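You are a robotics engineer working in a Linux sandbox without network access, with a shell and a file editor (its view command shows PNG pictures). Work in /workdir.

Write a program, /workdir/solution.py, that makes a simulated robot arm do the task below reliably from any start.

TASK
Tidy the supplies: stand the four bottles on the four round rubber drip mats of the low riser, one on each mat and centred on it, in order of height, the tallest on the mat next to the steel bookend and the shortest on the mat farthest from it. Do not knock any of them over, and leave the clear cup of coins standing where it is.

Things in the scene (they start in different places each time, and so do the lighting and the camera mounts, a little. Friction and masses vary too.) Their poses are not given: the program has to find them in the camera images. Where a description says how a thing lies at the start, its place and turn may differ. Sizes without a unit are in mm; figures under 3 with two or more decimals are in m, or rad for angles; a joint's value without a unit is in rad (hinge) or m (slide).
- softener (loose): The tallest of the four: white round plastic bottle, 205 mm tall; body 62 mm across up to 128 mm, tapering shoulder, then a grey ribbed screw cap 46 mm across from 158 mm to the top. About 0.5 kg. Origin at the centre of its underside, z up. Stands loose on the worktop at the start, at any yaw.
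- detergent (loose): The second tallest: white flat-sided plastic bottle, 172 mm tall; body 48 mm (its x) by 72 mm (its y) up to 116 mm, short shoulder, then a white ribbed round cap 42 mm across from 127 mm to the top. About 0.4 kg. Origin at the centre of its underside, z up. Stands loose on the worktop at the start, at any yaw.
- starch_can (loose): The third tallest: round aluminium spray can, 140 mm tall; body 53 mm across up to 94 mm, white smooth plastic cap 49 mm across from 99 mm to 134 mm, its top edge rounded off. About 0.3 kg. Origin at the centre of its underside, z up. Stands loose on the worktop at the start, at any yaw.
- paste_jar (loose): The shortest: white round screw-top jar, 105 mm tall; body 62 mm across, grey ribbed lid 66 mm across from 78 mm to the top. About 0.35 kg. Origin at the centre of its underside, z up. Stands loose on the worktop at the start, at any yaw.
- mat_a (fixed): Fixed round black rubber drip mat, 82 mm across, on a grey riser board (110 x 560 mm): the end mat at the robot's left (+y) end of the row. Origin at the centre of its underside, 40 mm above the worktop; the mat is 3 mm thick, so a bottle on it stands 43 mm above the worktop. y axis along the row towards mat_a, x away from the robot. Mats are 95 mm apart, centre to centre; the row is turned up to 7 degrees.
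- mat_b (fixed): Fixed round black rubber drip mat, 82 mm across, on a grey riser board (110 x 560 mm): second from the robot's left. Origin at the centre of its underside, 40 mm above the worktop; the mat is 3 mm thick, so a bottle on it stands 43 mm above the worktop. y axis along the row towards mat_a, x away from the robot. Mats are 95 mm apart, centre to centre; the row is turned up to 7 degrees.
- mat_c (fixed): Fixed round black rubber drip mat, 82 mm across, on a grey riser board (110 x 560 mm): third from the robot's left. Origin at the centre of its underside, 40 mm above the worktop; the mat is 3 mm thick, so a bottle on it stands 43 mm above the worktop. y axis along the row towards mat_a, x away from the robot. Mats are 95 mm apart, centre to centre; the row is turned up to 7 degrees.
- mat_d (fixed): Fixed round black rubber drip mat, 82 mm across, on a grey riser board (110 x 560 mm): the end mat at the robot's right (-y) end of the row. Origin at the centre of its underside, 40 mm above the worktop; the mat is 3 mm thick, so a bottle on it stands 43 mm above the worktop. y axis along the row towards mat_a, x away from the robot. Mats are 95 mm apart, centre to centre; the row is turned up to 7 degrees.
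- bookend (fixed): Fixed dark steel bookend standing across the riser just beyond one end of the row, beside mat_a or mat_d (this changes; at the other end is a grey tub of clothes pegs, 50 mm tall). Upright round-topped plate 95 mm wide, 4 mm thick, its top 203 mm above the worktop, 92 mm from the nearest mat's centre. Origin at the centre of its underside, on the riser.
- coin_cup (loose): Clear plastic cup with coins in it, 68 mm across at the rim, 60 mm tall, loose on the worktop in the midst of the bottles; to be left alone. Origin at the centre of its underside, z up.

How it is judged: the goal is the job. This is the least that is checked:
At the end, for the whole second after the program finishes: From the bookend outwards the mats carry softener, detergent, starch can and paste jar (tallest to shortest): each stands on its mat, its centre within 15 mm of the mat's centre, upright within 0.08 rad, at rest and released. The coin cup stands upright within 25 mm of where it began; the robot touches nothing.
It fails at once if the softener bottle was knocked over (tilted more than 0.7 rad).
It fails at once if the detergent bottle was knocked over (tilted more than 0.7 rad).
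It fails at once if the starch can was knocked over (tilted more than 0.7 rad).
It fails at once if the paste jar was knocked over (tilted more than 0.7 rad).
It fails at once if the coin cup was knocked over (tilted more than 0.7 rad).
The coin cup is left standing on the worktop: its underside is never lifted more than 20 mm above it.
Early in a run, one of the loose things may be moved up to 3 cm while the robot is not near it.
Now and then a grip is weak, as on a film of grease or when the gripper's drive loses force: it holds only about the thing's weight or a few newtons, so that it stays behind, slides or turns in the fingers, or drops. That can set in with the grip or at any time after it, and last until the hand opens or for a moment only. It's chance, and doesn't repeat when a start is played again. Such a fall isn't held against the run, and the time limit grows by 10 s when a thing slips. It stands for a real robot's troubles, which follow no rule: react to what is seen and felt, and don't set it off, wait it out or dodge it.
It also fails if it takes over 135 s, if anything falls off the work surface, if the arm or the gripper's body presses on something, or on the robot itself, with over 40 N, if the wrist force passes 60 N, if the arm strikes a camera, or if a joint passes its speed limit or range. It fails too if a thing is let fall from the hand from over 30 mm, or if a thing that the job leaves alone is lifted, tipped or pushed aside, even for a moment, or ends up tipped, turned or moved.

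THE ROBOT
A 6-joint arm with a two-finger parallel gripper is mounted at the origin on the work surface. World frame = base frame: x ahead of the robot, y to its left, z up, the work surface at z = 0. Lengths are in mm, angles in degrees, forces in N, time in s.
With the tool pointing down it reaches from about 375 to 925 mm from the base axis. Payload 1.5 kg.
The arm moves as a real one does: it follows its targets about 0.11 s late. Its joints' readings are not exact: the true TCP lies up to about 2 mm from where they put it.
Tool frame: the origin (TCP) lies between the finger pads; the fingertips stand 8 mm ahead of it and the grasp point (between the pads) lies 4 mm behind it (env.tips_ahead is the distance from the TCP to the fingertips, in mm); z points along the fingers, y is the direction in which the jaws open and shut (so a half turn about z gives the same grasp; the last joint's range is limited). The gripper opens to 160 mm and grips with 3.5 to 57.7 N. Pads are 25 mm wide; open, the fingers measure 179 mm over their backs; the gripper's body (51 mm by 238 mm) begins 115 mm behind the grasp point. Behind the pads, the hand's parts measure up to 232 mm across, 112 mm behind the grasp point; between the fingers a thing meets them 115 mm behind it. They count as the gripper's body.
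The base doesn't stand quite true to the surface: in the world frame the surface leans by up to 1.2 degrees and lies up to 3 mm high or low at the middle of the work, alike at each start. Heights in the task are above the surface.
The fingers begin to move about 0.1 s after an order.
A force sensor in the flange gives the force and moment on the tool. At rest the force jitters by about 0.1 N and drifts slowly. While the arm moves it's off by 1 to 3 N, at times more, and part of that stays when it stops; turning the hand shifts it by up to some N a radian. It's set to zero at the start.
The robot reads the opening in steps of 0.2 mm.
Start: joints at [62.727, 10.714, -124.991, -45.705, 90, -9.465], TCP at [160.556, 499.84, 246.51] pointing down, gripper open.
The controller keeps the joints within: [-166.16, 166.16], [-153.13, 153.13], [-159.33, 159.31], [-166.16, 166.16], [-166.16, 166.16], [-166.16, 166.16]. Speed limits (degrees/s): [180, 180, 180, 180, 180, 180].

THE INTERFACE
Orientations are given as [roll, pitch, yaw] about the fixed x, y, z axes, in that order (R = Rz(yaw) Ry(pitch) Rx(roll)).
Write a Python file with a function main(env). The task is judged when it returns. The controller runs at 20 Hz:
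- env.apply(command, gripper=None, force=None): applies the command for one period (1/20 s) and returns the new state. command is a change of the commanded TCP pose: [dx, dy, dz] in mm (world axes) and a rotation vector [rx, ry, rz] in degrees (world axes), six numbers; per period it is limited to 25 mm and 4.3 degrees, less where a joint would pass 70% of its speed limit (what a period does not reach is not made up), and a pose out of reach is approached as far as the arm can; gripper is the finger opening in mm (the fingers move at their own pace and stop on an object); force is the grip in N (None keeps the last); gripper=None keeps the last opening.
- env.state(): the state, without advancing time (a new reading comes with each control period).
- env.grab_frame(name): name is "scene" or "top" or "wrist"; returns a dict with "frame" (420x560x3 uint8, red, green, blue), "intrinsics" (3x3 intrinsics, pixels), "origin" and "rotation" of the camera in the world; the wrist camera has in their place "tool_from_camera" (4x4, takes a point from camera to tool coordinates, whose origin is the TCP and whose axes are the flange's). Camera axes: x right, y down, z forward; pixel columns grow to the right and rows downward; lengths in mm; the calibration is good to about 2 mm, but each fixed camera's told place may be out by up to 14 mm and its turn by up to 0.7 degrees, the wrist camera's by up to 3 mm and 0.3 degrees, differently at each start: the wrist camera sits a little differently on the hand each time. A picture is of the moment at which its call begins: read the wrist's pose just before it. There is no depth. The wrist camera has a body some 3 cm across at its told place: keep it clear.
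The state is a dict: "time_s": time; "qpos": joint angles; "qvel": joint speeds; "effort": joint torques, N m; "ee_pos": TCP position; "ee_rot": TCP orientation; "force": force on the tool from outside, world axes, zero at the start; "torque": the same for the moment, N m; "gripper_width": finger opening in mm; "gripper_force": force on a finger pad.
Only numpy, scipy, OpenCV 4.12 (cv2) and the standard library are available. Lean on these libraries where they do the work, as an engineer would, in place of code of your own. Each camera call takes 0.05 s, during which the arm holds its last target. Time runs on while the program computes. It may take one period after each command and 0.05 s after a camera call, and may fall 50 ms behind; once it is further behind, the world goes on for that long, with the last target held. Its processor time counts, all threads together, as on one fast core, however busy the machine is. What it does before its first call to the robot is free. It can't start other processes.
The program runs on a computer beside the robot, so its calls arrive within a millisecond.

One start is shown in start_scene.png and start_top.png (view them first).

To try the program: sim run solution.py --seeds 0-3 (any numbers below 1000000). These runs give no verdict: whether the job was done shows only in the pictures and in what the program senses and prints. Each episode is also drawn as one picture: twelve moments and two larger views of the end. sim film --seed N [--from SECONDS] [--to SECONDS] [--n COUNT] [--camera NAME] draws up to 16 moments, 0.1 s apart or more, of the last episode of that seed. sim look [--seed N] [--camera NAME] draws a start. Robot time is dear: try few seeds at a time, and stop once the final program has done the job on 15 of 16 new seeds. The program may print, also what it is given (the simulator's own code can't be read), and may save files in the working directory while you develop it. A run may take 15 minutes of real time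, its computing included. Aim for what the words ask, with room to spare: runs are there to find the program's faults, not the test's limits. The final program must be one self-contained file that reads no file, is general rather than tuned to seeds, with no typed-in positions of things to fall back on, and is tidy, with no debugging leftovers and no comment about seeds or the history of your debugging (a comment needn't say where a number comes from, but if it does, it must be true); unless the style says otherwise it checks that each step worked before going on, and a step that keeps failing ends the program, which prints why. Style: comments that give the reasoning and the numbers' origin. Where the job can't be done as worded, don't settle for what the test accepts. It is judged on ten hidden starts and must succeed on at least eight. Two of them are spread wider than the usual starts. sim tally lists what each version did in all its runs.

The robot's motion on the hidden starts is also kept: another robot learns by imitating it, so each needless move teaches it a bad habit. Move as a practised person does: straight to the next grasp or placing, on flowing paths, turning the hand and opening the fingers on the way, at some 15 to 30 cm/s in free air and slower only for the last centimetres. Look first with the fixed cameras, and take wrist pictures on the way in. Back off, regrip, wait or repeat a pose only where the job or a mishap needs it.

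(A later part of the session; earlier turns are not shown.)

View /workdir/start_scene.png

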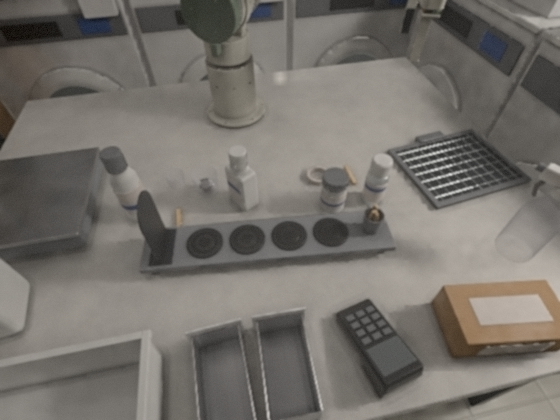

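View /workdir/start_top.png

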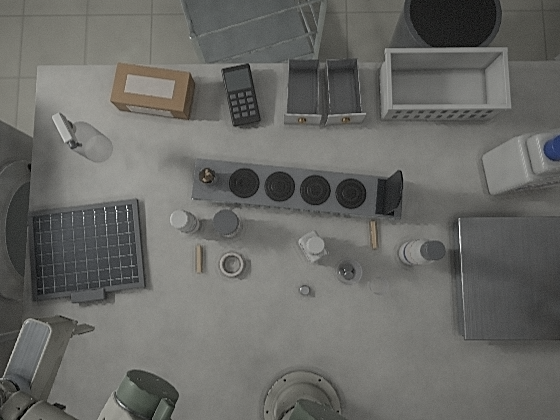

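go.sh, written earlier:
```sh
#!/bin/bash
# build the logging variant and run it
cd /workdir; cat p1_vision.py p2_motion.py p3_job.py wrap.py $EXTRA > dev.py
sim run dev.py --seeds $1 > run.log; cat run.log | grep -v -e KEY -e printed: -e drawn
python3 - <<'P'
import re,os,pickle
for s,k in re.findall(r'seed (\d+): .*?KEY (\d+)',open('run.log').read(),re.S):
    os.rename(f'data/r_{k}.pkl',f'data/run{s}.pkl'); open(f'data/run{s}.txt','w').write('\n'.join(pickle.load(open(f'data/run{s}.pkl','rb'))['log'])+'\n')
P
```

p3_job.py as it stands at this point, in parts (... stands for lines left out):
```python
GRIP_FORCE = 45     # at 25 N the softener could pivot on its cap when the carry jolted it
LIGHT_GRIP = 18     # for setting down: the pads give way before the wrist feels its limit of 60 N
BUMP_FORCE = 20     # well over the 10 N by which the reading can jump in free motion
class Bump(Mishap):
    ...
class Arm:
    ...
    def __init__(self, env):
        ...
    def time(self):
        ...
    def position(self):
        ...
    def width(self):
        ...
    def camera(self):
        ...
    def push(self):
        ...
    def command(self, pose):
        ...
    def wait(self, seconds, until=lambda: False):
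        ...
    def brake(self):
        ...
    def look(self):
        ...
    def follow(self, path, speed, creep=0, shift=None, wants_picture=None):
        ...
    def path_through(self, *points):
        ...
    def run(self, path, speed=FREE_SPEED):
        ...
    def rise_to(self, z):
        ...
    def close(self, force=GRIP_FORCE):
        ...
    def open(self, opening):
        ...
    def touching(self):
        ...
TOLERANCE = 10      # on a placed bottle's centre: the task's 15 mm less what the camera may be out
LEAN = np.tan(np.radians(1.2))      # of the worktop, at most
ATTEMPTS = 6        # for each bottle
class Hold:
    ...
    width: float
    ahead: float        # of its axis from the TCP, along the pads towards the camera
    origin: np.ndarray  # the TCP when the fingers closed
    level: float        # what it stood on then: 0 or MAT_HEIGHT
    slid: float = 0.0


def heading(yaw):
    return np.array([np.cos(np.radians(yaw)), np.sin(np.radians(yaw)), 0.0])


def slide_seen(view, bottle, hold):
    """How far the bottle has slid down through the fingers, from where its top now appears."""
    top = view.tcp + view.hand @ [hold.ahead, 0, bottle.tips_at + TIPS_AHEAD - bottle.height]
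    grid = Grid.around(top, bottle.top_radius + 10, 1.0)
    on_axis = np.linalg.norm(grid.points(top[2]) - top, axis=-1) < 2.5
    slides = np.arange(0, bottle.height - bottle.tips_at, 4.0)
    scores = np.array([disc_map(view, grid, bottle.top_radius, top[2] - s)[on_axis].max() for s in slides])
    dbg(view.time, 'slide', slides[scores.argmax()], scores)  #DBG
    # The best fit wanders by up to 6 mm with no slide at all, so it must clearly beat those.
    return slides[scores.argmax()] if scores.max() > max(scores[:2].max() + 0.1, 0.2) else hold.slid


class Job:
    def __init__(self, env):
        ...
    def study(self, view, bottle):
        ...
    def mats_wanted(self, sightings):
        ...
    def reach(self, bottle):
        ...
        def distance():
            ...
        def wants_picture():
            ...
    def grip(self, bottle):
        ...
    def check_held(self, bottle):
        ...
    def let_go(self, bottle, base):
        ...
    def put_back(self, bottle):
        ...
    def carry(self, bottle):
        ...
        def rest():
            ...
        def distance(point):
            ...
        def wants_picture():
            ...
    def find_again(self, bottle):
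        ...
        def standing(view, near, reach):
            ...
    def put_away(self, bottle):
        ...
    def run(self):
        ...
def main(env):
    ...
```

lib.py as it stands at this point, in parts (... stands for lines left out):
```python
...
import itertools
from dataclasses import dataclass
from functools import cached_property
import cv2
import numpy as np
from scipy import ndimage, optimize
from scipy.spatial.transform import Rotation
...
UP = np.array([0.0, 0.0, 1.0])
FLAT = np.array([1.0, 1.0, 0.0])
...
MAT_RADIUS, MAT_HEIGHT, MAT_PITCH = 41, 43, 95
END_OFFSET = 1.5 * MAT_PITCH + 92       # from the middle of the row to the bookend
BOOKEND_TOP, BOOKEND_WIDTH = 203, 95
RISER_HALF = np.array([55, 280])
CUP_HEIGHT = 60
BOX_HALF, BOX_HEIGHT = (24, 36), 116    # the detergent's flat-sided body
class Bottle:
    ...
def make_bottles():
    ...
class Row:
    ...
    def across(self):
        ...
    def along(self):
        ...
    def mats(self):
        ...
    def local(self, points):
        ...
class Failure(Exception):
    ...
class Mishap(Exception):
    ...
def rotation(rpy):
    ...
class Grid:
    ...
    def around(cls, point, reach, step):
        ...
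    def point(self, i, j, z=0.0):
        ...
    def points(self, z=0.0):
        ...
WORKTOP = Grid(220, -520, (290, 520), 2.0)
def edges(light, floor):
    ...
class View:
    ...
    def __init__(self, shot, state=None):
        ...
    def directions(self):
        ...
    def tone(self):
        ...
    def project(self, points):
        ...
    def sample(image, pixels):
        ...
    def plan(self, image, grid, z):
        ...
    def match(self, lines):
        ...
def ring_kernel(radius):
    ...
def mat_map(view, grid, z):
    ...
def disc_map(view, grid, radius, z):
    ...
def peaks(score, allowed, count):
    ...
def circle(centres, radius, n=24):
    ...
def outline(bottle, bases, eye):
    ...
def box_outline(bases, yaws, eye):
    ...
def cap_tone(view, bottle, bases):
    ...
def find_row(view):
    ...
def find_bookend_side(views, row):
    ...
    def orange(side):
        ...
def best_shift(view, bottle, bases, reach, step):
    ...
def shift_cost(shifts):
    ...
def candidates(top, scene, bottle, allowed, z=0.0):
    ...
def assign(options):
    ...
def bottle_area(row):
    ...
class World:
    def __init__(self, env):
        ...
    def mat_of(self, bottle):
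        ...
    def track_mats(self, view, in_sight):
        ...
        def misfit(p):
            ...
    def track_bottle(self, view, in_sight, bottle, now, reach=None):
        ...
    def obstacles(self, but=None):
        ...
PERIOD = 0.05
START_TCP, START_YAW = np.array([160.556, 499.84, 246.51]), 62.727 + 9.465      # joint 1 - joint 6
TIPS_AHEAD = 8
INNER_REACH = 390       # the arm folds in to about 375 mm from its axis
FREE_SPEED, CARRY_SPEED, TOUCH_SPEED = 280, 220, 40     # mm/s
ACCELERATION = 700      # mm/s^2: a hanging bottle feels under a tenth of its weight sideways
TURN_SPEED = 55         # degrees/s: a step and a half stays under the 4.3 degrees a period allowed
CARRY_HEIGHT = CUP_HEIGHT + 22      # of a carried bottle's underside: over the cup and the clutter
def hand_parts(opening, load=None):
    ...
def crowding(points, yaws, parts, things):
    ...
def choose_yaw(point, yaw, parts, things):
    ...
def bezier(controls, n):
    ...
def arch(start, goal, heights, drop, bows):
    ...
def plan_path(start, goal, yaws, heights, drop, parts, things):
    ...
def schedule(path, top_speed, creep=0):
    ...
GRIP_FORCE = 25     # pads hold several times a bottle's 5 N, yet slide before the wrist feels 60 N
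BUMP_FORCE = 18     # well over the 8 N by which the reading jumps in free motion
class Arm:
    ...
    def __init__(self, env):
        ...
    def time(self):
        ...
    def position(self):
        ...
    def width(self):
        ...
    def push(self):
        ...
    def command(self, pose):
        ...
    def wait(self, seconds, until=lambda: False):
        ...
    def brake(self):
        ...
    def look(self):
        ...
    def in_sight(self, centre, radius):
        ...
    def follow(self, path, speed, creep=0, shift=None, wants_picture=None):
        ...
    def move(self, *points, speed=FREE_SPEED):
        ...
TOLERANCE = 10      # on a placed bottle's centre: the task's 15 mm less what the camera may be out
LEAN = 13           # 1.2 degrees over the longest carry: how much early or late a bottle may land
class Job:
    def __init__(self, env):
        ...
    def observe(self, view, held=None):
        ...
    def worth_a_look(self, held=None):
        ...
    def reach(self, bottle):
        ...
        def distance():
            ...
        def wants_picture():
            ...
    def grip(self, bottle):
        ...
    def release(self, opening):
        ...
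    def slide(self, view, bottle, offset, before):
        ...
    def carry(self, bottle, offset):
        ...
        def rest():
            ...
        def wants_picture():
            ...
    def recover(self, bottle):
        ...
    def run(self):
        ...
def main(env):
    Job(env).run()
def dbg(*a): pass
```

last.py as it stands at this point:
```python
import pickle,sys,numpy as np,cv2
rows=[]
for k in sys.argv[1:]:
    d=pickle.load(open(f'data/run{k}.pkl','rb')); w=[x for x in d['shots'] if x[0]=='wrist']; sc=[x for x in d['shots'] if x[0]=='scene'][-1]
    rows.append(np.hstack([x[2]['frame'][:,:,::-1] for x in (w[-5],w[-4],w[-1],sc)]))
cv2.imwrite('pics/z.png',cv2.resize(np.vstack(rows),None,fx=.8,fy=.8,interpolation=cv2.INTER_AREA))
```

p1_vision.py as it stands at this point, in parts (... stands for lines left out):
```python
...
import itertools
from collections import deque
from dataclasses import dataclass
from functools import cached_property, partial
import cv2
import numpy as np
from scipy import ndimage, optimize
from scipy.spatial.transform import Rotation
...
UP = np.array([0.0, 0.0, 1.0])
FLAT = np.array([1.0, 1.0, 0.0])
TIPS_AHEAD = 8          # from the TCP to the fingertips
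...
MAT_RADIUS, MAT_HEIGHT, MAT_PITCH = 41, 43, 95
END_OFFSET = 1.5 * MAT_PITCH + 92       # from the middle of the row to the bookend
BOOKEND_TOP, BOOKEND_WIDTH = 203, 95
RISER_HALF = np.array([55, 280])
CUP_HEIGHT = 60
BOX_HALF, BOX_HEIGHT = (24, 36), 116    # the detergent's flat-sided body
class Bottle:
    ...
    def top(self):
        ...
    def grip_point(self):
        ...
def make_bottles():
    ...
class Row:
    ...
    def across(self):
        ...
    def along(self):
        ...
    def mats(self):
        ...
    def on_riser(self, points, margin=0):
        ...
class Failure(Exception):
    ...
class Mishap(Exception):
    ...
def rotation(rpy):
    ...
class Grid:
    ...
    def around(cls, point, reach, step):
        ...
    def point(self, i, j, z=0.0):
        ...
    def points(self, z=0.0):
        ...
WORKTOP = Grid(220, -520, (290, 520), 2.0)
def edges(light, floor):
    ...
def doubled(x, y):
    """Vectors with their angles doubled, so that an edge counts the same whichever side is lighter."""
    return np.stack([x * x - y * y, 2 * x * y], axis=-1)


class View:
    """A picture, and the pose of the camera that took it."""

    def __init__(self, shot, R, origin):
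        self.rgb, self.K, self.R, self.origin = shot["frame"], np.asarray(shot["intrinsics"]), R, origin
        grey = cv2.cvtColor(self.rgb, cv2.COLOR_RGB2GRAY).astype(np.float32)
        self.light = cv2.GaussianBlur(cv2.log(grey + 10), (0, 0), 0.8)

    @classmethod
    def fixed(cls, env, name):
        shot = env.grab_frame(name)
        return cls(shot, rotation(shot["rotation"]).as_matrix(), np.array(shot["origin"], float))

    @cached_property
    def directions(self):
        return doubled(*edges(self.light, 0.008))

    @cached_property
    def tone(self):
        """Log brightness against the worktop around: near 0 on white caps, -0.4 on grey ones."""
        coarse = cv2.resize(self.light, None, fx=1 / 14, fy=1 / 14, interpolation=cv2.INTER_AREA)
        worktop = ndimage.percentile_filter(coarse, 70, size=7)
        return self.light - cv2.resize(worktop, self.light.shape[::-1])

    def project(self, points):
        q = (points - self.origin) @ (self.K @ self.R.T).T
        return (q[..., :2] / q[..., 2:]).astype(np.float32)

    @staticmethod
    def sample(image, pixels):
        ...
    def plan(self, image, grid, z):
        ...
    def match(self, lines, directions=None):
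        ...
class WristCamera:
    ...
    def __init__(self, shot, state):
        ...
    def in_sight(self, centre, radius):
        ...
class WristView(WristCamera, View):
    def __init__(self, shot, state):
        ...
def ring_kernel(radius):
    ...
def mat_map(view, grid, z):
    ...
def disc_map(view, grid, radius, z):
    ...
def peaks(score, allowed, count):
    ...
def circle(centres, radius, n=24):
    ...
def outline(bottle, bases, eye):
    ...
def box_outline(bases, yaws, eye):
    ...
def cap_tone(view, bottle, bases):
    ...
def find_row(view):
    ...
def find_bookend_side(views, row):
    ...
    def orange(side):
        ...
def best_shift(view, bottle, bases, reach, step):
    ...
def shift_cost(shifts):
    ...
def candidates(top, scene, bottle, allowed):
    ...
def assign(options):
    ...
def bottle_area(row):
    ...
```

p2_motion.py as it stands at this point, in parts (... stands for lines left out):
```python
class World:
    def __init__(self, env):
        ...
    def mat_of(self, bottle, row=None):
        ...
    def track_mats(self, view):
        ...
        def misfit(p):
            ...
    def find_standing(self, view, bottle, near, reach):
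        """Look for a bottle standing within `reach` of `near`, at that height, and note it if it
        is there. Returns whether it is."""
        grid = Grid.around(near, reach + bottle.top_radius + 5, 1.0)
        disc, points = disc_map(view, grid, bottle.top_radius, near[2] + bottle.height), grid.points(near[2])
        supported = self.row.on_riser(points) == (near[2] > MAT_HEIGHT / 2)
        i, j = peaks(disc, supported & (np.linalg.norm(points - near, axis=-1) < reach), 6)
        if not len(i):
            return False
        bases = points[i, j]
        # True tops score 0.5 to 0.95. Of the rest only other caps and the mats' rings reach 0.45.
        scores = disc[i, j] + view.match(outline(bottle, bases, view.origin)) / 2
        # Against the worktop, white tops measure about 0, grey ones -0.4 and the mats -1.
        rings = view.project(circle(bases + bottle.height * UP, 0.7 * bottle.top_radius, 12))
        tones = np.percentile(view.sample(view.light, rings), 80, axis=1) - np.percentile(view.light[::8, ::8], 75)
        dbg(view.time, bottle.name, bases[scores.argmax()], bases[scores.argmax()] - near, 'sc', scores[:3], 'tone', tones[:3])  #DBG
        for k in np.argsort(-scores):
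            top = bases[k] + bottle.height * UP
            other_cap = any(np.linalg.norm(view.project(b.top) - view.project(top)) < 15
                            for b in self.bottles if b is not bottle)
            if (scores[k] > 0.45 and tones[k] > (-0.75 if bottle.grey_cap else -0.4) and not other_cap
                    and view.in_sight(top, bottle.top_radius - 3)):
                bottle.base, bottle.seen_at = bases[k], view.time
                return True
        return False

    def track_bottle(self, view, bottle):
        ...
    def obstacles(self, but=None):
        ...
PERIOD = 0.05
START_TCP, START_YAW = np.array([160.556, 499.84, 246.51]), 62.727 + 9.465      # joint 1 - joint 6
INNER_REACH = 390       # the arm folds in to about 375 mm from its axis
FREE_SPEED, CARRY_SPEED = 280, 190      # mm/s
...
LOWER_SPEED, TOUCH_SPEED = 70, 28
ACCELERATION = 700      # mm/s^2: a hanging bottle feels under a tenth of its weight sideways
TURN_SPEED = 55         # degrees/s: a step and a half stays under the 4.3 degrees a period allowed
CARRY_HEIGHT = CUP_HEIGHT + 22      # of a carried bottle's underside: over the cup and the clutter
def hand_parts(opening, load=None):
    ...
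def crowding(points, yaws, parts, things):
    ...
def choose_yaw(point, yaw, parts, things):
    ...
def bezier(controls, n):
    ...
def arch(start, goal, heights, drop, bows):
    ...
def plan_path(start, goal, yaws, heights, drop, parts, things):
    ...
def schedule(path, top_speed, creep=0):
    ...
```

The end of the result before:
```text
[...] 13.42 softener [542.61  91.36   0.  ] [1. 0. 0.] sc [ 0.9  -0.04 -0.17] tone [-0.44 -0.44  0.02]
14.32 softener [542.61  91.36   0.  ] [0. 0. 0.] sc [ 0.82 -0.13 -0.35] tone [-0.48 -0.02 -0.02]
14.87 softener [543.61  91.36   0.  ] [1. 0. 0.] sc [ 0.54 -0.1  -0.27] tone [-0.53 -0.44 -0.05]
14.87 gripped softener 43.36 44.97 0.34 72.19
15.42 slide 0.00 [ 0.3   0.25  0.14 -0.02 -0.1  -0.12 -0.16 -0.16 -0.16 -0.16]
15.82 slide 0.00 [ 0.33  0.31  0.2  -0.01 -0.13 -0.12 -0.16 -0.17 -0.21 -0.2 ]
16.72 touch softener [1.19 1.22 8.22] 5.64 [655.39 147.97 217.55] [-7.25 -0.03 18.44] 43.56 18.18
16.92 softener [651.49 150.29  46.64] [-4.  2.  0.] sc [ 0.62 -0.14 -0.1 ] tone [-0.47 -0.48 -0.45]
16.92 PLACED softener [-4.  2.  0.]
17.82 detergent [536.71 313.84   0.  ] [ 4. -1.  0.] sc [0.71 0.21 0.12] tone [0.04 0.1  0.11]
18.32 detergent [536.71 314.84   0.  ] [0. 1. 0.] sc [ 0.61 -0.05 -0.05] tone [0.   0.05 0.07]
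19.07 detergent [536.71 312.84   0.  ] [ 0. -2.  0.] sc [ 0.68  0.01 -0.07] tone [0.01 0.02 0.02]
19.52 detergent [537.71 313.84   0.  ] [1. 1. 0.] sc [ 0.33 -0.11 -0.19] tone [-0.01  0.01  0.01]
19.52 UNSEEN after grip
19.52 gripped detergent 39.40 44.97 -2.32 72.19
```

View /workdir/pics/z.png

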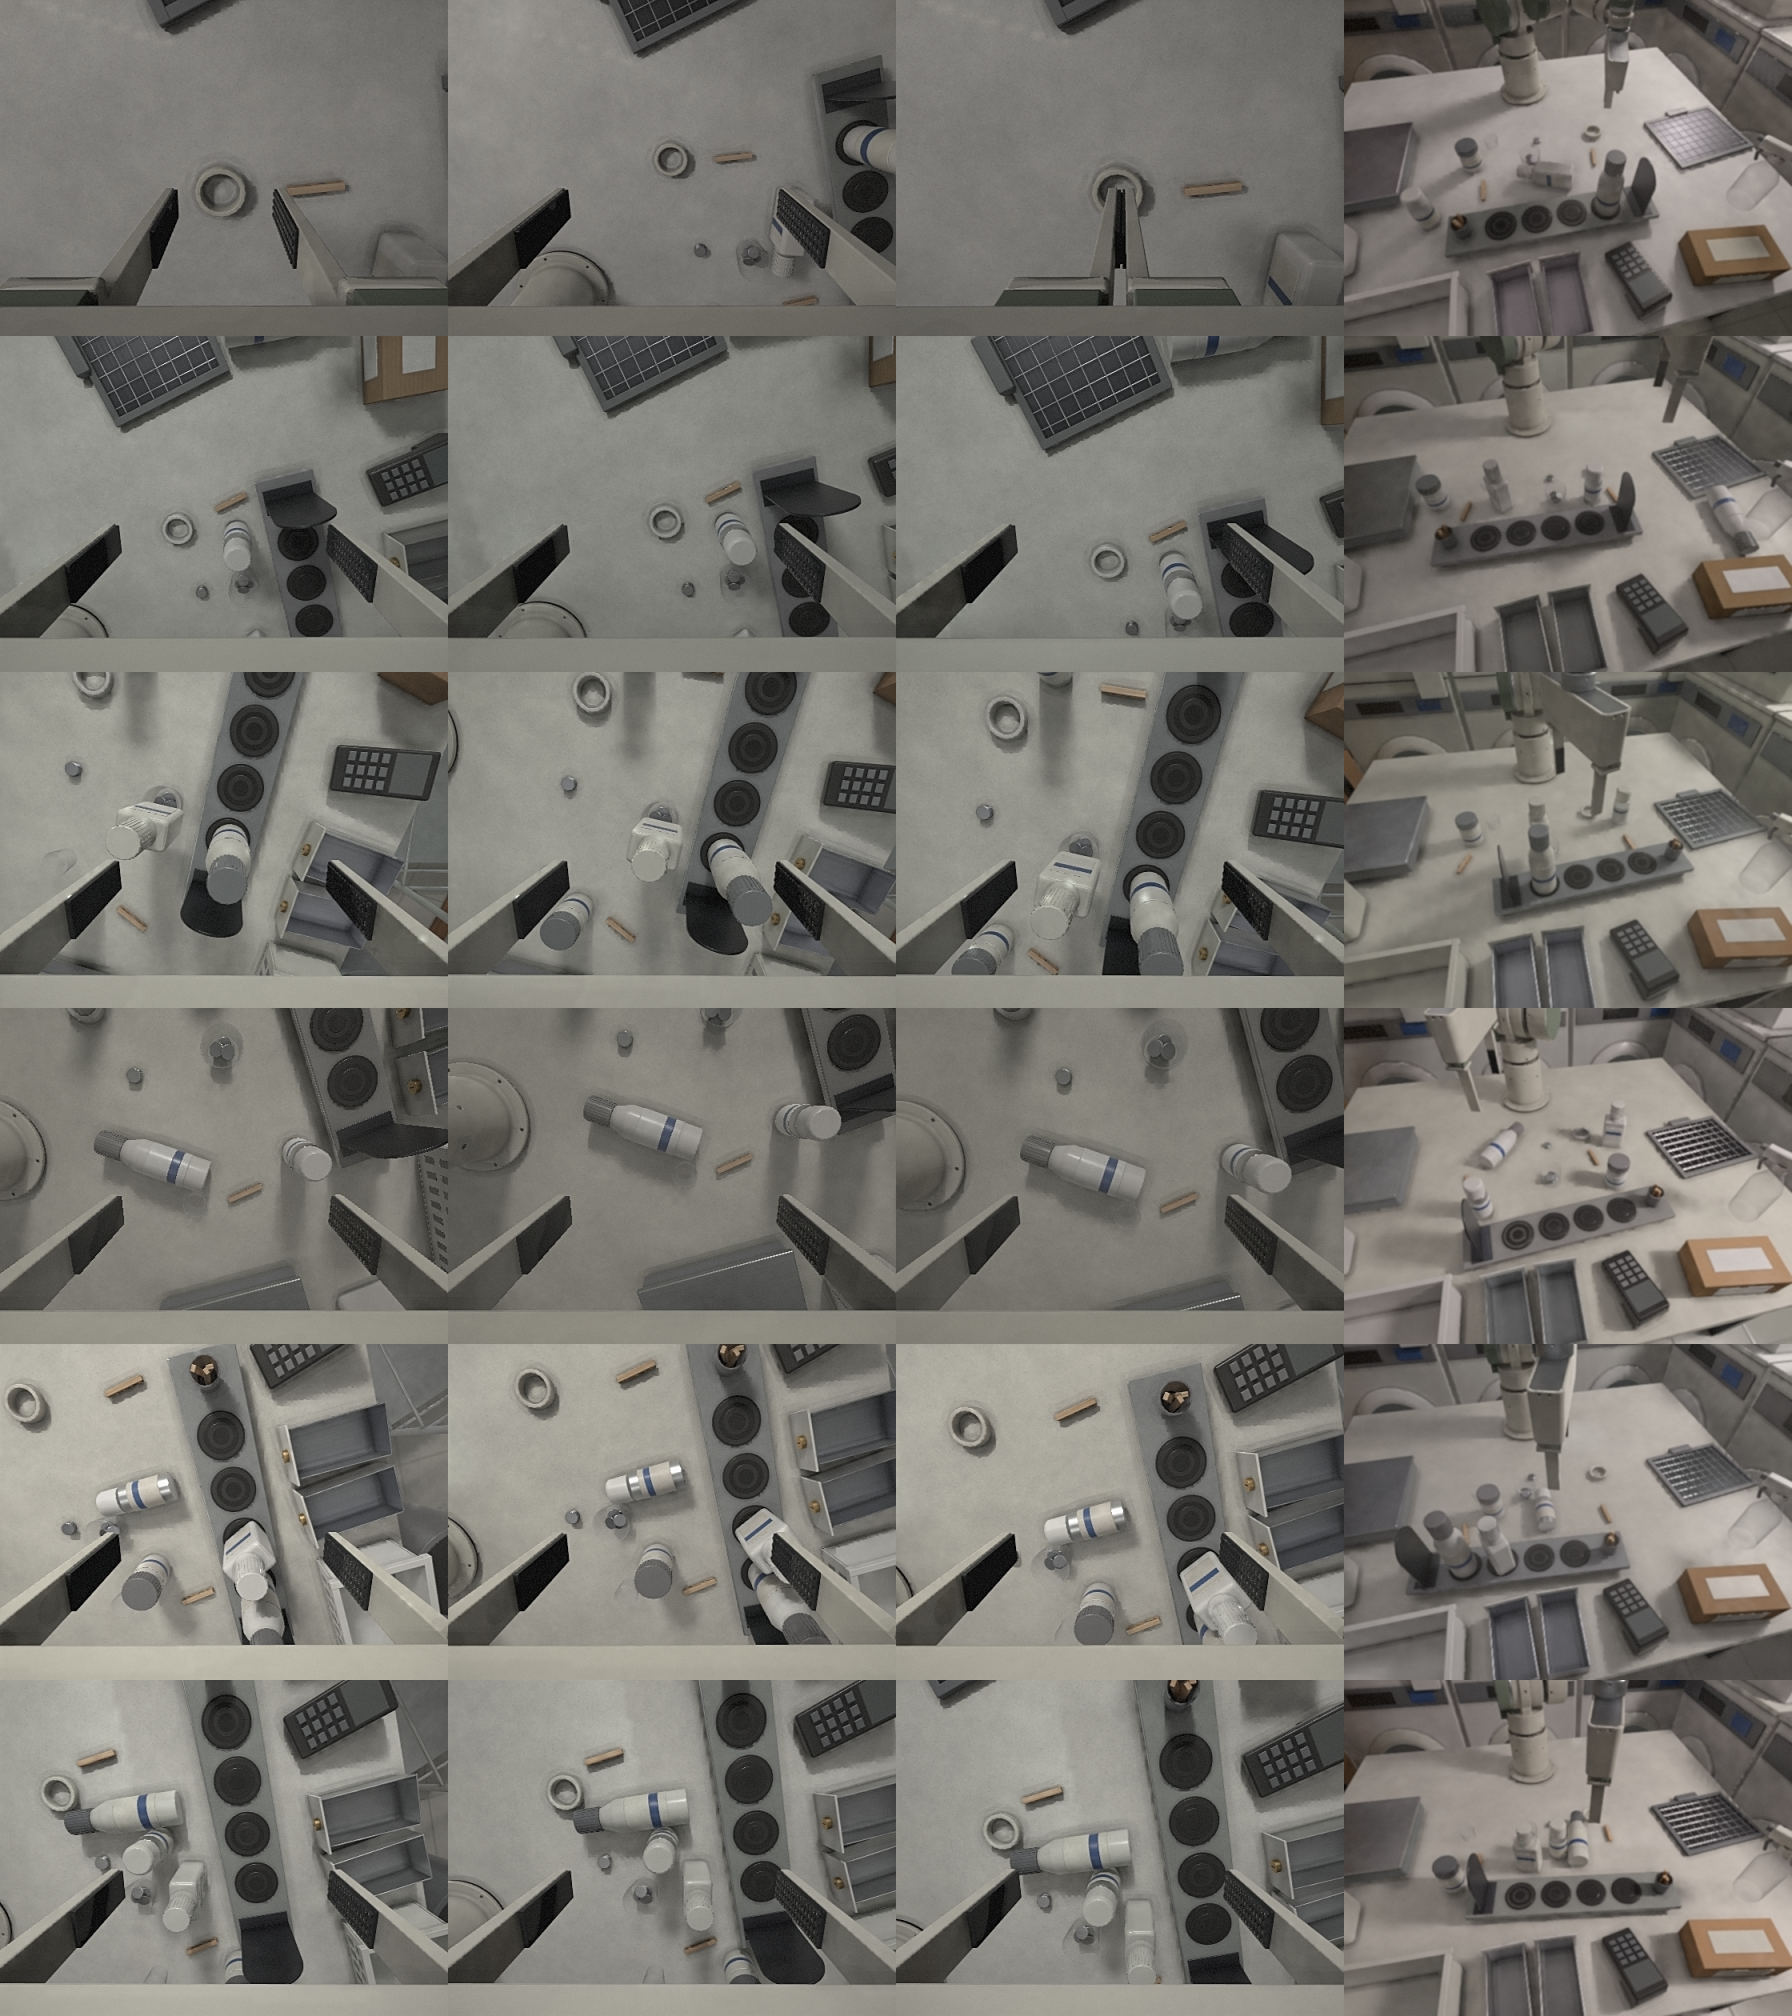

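```bash
cd /workdir; mkdir -p keep; cp data/run{6,7,8,9,10,11}.pkl keep/; cat > p1b.py <<'E'


# ---------------------------------------------------------------------------------------------
# A bottle that has fallen on its side
# ---------------------------------------------------------------------------------------------
def heading(yaw):
    a = np.radians(yaw)
    return np.stack([np.cos(a), np.sin(a), 0 * a], axis=-1)


def lying_outline(bottle, middles, yaws, eye):
    """The lines seen from `eye` of a bottle whose axis runs through each of `middles`, cap towards
    each of `yaws`: its two flanks, and the edges across it at the ends of body and cap."""
    axis = heading(yaws)[:, None]
    v = np.cross(eye - middles[:, None], axis)
    v /= np.linalg.norm(v, axis=-1, keepdims=True)
    a = np.linspace(-np.pi / 2, np.pi / 2, 7)[:, None]
    half_ring = np.cos(a) * np.cross(axis, v) + np.sin(a) * v
    if bottle.body:
        body = bottle.body[0] * half_ring, *bottle.body[1:]
    else:   # the box's upper face: the wide one if the axis lies low
        lift = middles[0, 2]
        body = (sum(BOX_HALF) - lift) * np.sin(a) * np.cross(UP, axis) + lift * UP, 0, BOX_HEIGHT
    cap = bottle.cap[0] * half_ring, *bottle.cap[1:]
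    across = [middles[:, None] + (at - bottle.height / 2) * axis + section
              for section, low, high in (body, cap) for at in (low, high)]
    flanks = [np.concatenate([np.linspace(p[:, k], q[:, k], n, axis=1)
                              for p, q, n in zip(across, across[1:], (9, 3, 4))], axis=1) for k in (0, -1)]
    return flanks + [across[0], across[2], across[3]]


def find_lying(view, bottle, near, reach, allowed):
    """The best fit of the bottle lying with its middle within `reach` of `near`, where
    `allowed(points)`. Returns the score, the middle of its axis, and the yaw of its cap end."""
    def best(middles, yaws, blur, count):
        directions = cv2.GaussianBlur(view.directions, (0, 0), blur)
        match = view.match(lying_outline(bottle, middles, yaws, view.origin), directions)
        order = np.argsort(-match)[:count]
        return match[order], middles[order], yaws[order]

    def spread(middles, yaws, shifts, turns):
        m, s, t = np.indices((len(middles), len(shifts), len(turns))).reshape(3, -1)
        return middles[m] + shifts[s], yaws[m] + turns[t]

    fits = []
    for lift in (bottle.girth,) if bottle.body else BOX_HALF:
        places = Grid.around(near, reach, 8).points(lift).reshape(-1, 3)
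        places = places[allowed(places)]
        if not len(places):
            continue
        # Coarse to fine: on blurred edges first, which forgive the wide steps.
        _, middles, yaws = best(*spread(places, np.zeros(len(places)), np.zeros((1, 3)), np.arange(0, 180, 10)), 3, 12)
        _, middles, yaws = best(*spread(middles, yaws, Grid.around((0, 0), 15, 3).points().reshape(-1, 3),
                                        np.add.outer([0, 180], [-6, -3, 0, 3, 6]).ravel()), 1.2, 30)
        match, middles, yaws = best(*spread(middles, yaws, Grid.around((0, 0), 2, 1).points().reshape(-1, 3),
                                            np.arange(-2, 3)), 0.6, 1)
        fits.append((match[0], middles[0], yaws[0]))
    return max(fits, key=lambda fit: fit[0], default=(0, None, None))
E
cat p1_vision.py p1b.py p2_motion.py p3_job.py | grep -v '^XX' > lib.py; python3 - <<'E'
s=open('lib.py').read(); a=s.rindex("def heading(yaw)"); b=s.index("def slide_seen"); open('lib.py','w').write(s[:a]+s[b:]+"\ndef dbg(*a): pass\n")
E
cat > t5.py <<'E'
from lib import *
import pickle,time
np.set_printoptions(precision=1,suppress=True,linewidth=200)
B=make_bottles(); T=[]
for k,bi,idx in ((9,0,(-5,-4,-1)),(10,2,(-5,-4,-1)),(11,0,(-5,-4,-1)),(8,1,(-5,)),(6,1,(-4,)),(7,0,(-1,))):
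    d=pickle.load(open(f'keep/run{k}.pkl','rb')); w=[x for x in d['shots'] if x[0]=='wrist']
    for i in idx:
        v=WristView(w[i][2],w[i][1]); t0=time.time()
        R=[find_lying(v,b,v.tcp+v.hand[:,0]*40,200,lambda p:np.ones(len(p),bool)) for b in B]
        s,m,y=R[bi]; print(k,i,m,y,[round(float(r[0]),2) for r in R],bi,round(time.time()-t0,2))
        im=v.rgb.copy()
        for ln in lying_outline(B[bi],m[None],np.array([y]),v.origin): cv2.polylines(im,[np.int32(v.project(ln[0])*8)],False,(255,0,0),1,cv2.LINE_AA,3)
        T.append(im)
cv2.imwrite('pics/z.png',np.vstack([np.hstack(T[k*3:k*3+3]) for k in range(4)])[:,:,::-1])
E
python3 t5.py
```

View /workdir/pics/z.png

```text
Traceback (most recent call last):
  File "/workdir/t5.py", line 9, in <module>
    R=[find_lying(v,b,v.tcp+v.hand[:,0]*40,200,lambda p:np.ones(len(p),bool)) for b in B]
       ~~~~~~~~~~^^^^^^^^^^^^^^^^^^^^^^^^^^^^^^^^^^^^^^^^^^^^^^^^^^^^^^^^^^^^
  File "/workdir/lib.py", line 450, in find_lying
    _, middles, yaws = best(*spread(places, np.zeros(len(places)), np.zeros((1, 3)), np.arange(0, 180, 10)), 3, 12)
                       ~~~~^^^^^^^^^^^^^^^^^^^^^^^^^^^^^^^^^^^^^^^^^^^^^^^^^^^^^^^^^^^^^^^^^^^^^^^^^^^^^^^^^^^^^^^^
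  File "/workdir/lib.py", line 435, in best
    match = view.match(lying_outline(bottle, middles, yaws, view.origin), directions)
  File "/workdir/lib.py", line 197, in match
    seen = self.sample(directions, pixels[..., 1:, :] - t / 2)
  File "/workdir/lib.py", line 177, in sample
    values = cv2.remap(image, pixels.reshape(-1, pixels.shape[-2], 2), None, cv2.INTER_LINEAR,
cv2.error: OpenCV(4.12.0) /io/opencv/modules/imgproc/src/imgwarp.cpp:1713: error: (-215:Assertion failed) dst.cols < SHRT_MAX && dst.rows < SHRT_MAX && src.cols < SHRT_MAX && src.rows < SHRT_MAX in function 'remap'
```

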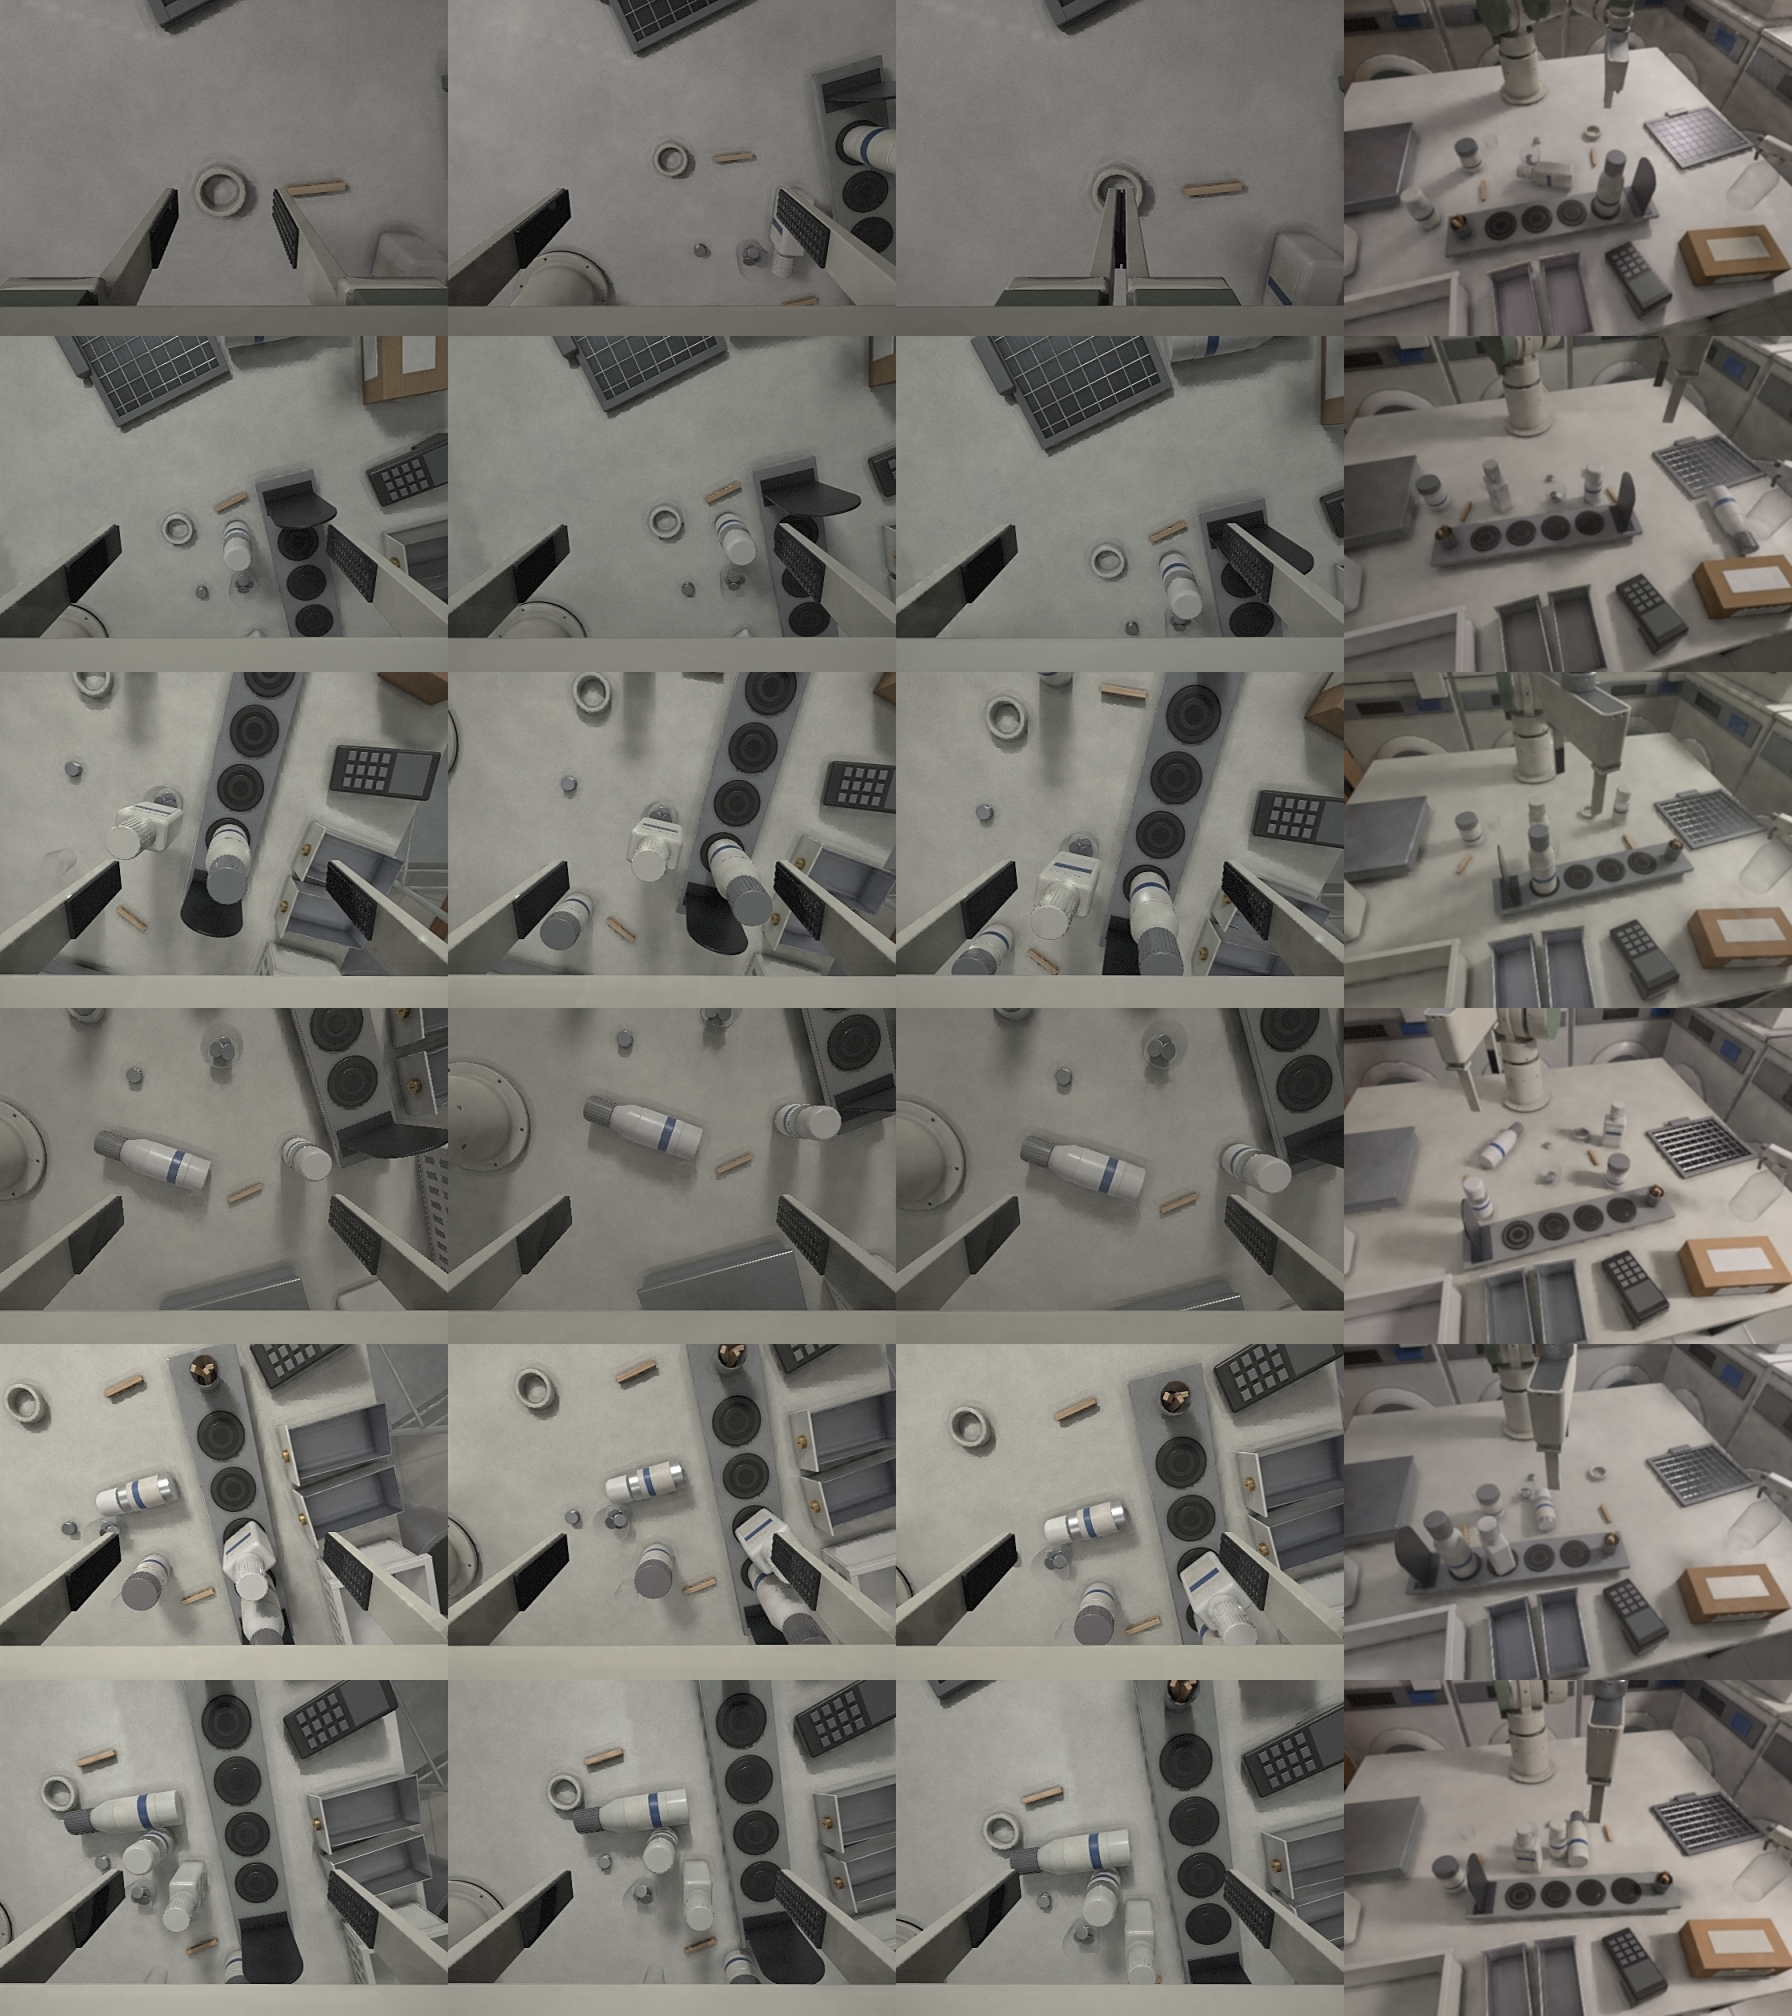

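```bash
cd /workdir; python3 - <<'E'
s=open('p1b.py').read()
s=s.replace("        match = view.match(lying_outline(bottle, middles, yaws, view.origin), directions)\n","""        batches = np.array_split(np.arange(len(yaws)), len(yaws) // 4000 + 1)
        match = np.concatenate([lying_match(view, directions, bottle, middles[k], yaws[k]) for k in batches])
""")
s=s.replace('''def find_lying(''','''def lying_match(view, directions, bottle, middles, yaws):
    lines = lying_outline(bottle, middles, yaws, view.origin)
    # Any straight edge fits one flank, so the worse flank counts, and the edges across as much.
    match = (np.minimum(view.match(lines[:1], directions), view.match(lines[1:2], directions))
             + view.match(lines[2:], directions)) / 2
    # Along its upper side, the body is white and the cap is white or grey.
    at = np.array([0.1, 0.2, 0.55, 0.87, 0.93]) * bottle.height
    spots = middles[:, None] + (at[:, None] - bottle.height / 2) * heading(yaws)[:, None] + 20 * UP
    tones = view.sample(view.light, view.project(spots)) - view.worktop_light
    body, cap = tones[:, :3].max(1), tones[:, 3:].mean(1)
    wrong_cap = cap - body + 0.2 if bottle.grey_cap else -0.25 - cap
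    return match - np.clip(-0.2 - body, 0, 0.3) - np.clip(wrong_cap, 0, 0.3)


def find_lying(''')
open('p1b.py','w').write(s)
s=open('p1_vision.py').read()
s=s.replace('''    @cached_property
    def tone''','''    @cached_property
    def worktop_light(self):
        """Log brightness of the bare worktop, which fills most of a wrist picture."""
        return np.percentile(self.light[::8, ::8], 75)

    @cached_property
    def tone''')
open('p1_vision.py','w').write(s)
s=open('p2_motion.py').read().replace("np.percentile(view.light[::8, ::8], 75)","view.worktop_light"); open('p2_motion.py','w').write(s)
s=open('p3_job.py').read(); a=s.index("def heading(yaw)"); b=s.index("def slide_seen"); open('p3_job.py','w').write(s[:a]+s[b:])
E
sed -i 's/p1_vision.py p2/p1_vision.py p1b.py p2/' go.sh; cat > mk.sh <<'E'
cat p1_vision.py p1b.py p2_motion.py p3_job.py > lib.py; echo "def dbg(*a): pass" >> lib.py
E
sh mk.sh; python3 t5.py
```

View /workdir/pics/z.png

```text
9 -5 [ 304.5 -107.7   31. ] 142.0 [0.72, 0.45, 0.58, 0.44] 0 3.03
9 -4 [ 304.4 -105.9   31. ] 143.0 [0.71, 0.46, 0.51, 0.42] 0 3.45
9 -1 [ 304.4 -106.3   31. ] 143.0 [0.73, 0.45, 0.59, 0.43] 0 2.15
10 -5 [483.6   7.3  27. ] 178.0 [0.42, 0.54, 0.7, 0.53] 2 1.94
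10 -4 [483.2   7.8  27. ] 177.0 [0.35, 0.5, 0.57, 0.57] 2 2.61
10 -1 [484.1   7.5  27. ] 175.0 [0.38, 0.48, 0.63, 0.55] 2 1.94
11 -5 [442.5 109.1  31. ] 171.0 [0.61, 0.59, 0.53, 0.44] 0 1.74
11 -4 [443.  110.4  31. ] 171.0 [0.66, 0.5, 0.6, 0.42] 0 1.81
11 -1 [441.8 112.3  31. ] 171.0 [0.63, 0.46, 0.53, 0.49] 0 1.87
8 -5 [657.  -33.3  24. ] 4.0 [0.37, 0.4, 0.38, 0.47] 1 1.74
6 -4 [394.3 209.9  36. ] 170.0 [0.31, 0.3, 0.31, 0.33] 1 1.85
7 -1 [526.2 547.6  31. ] 257.0 [0.36, 0.47, 0.47, 0.42] 0 2.29
```

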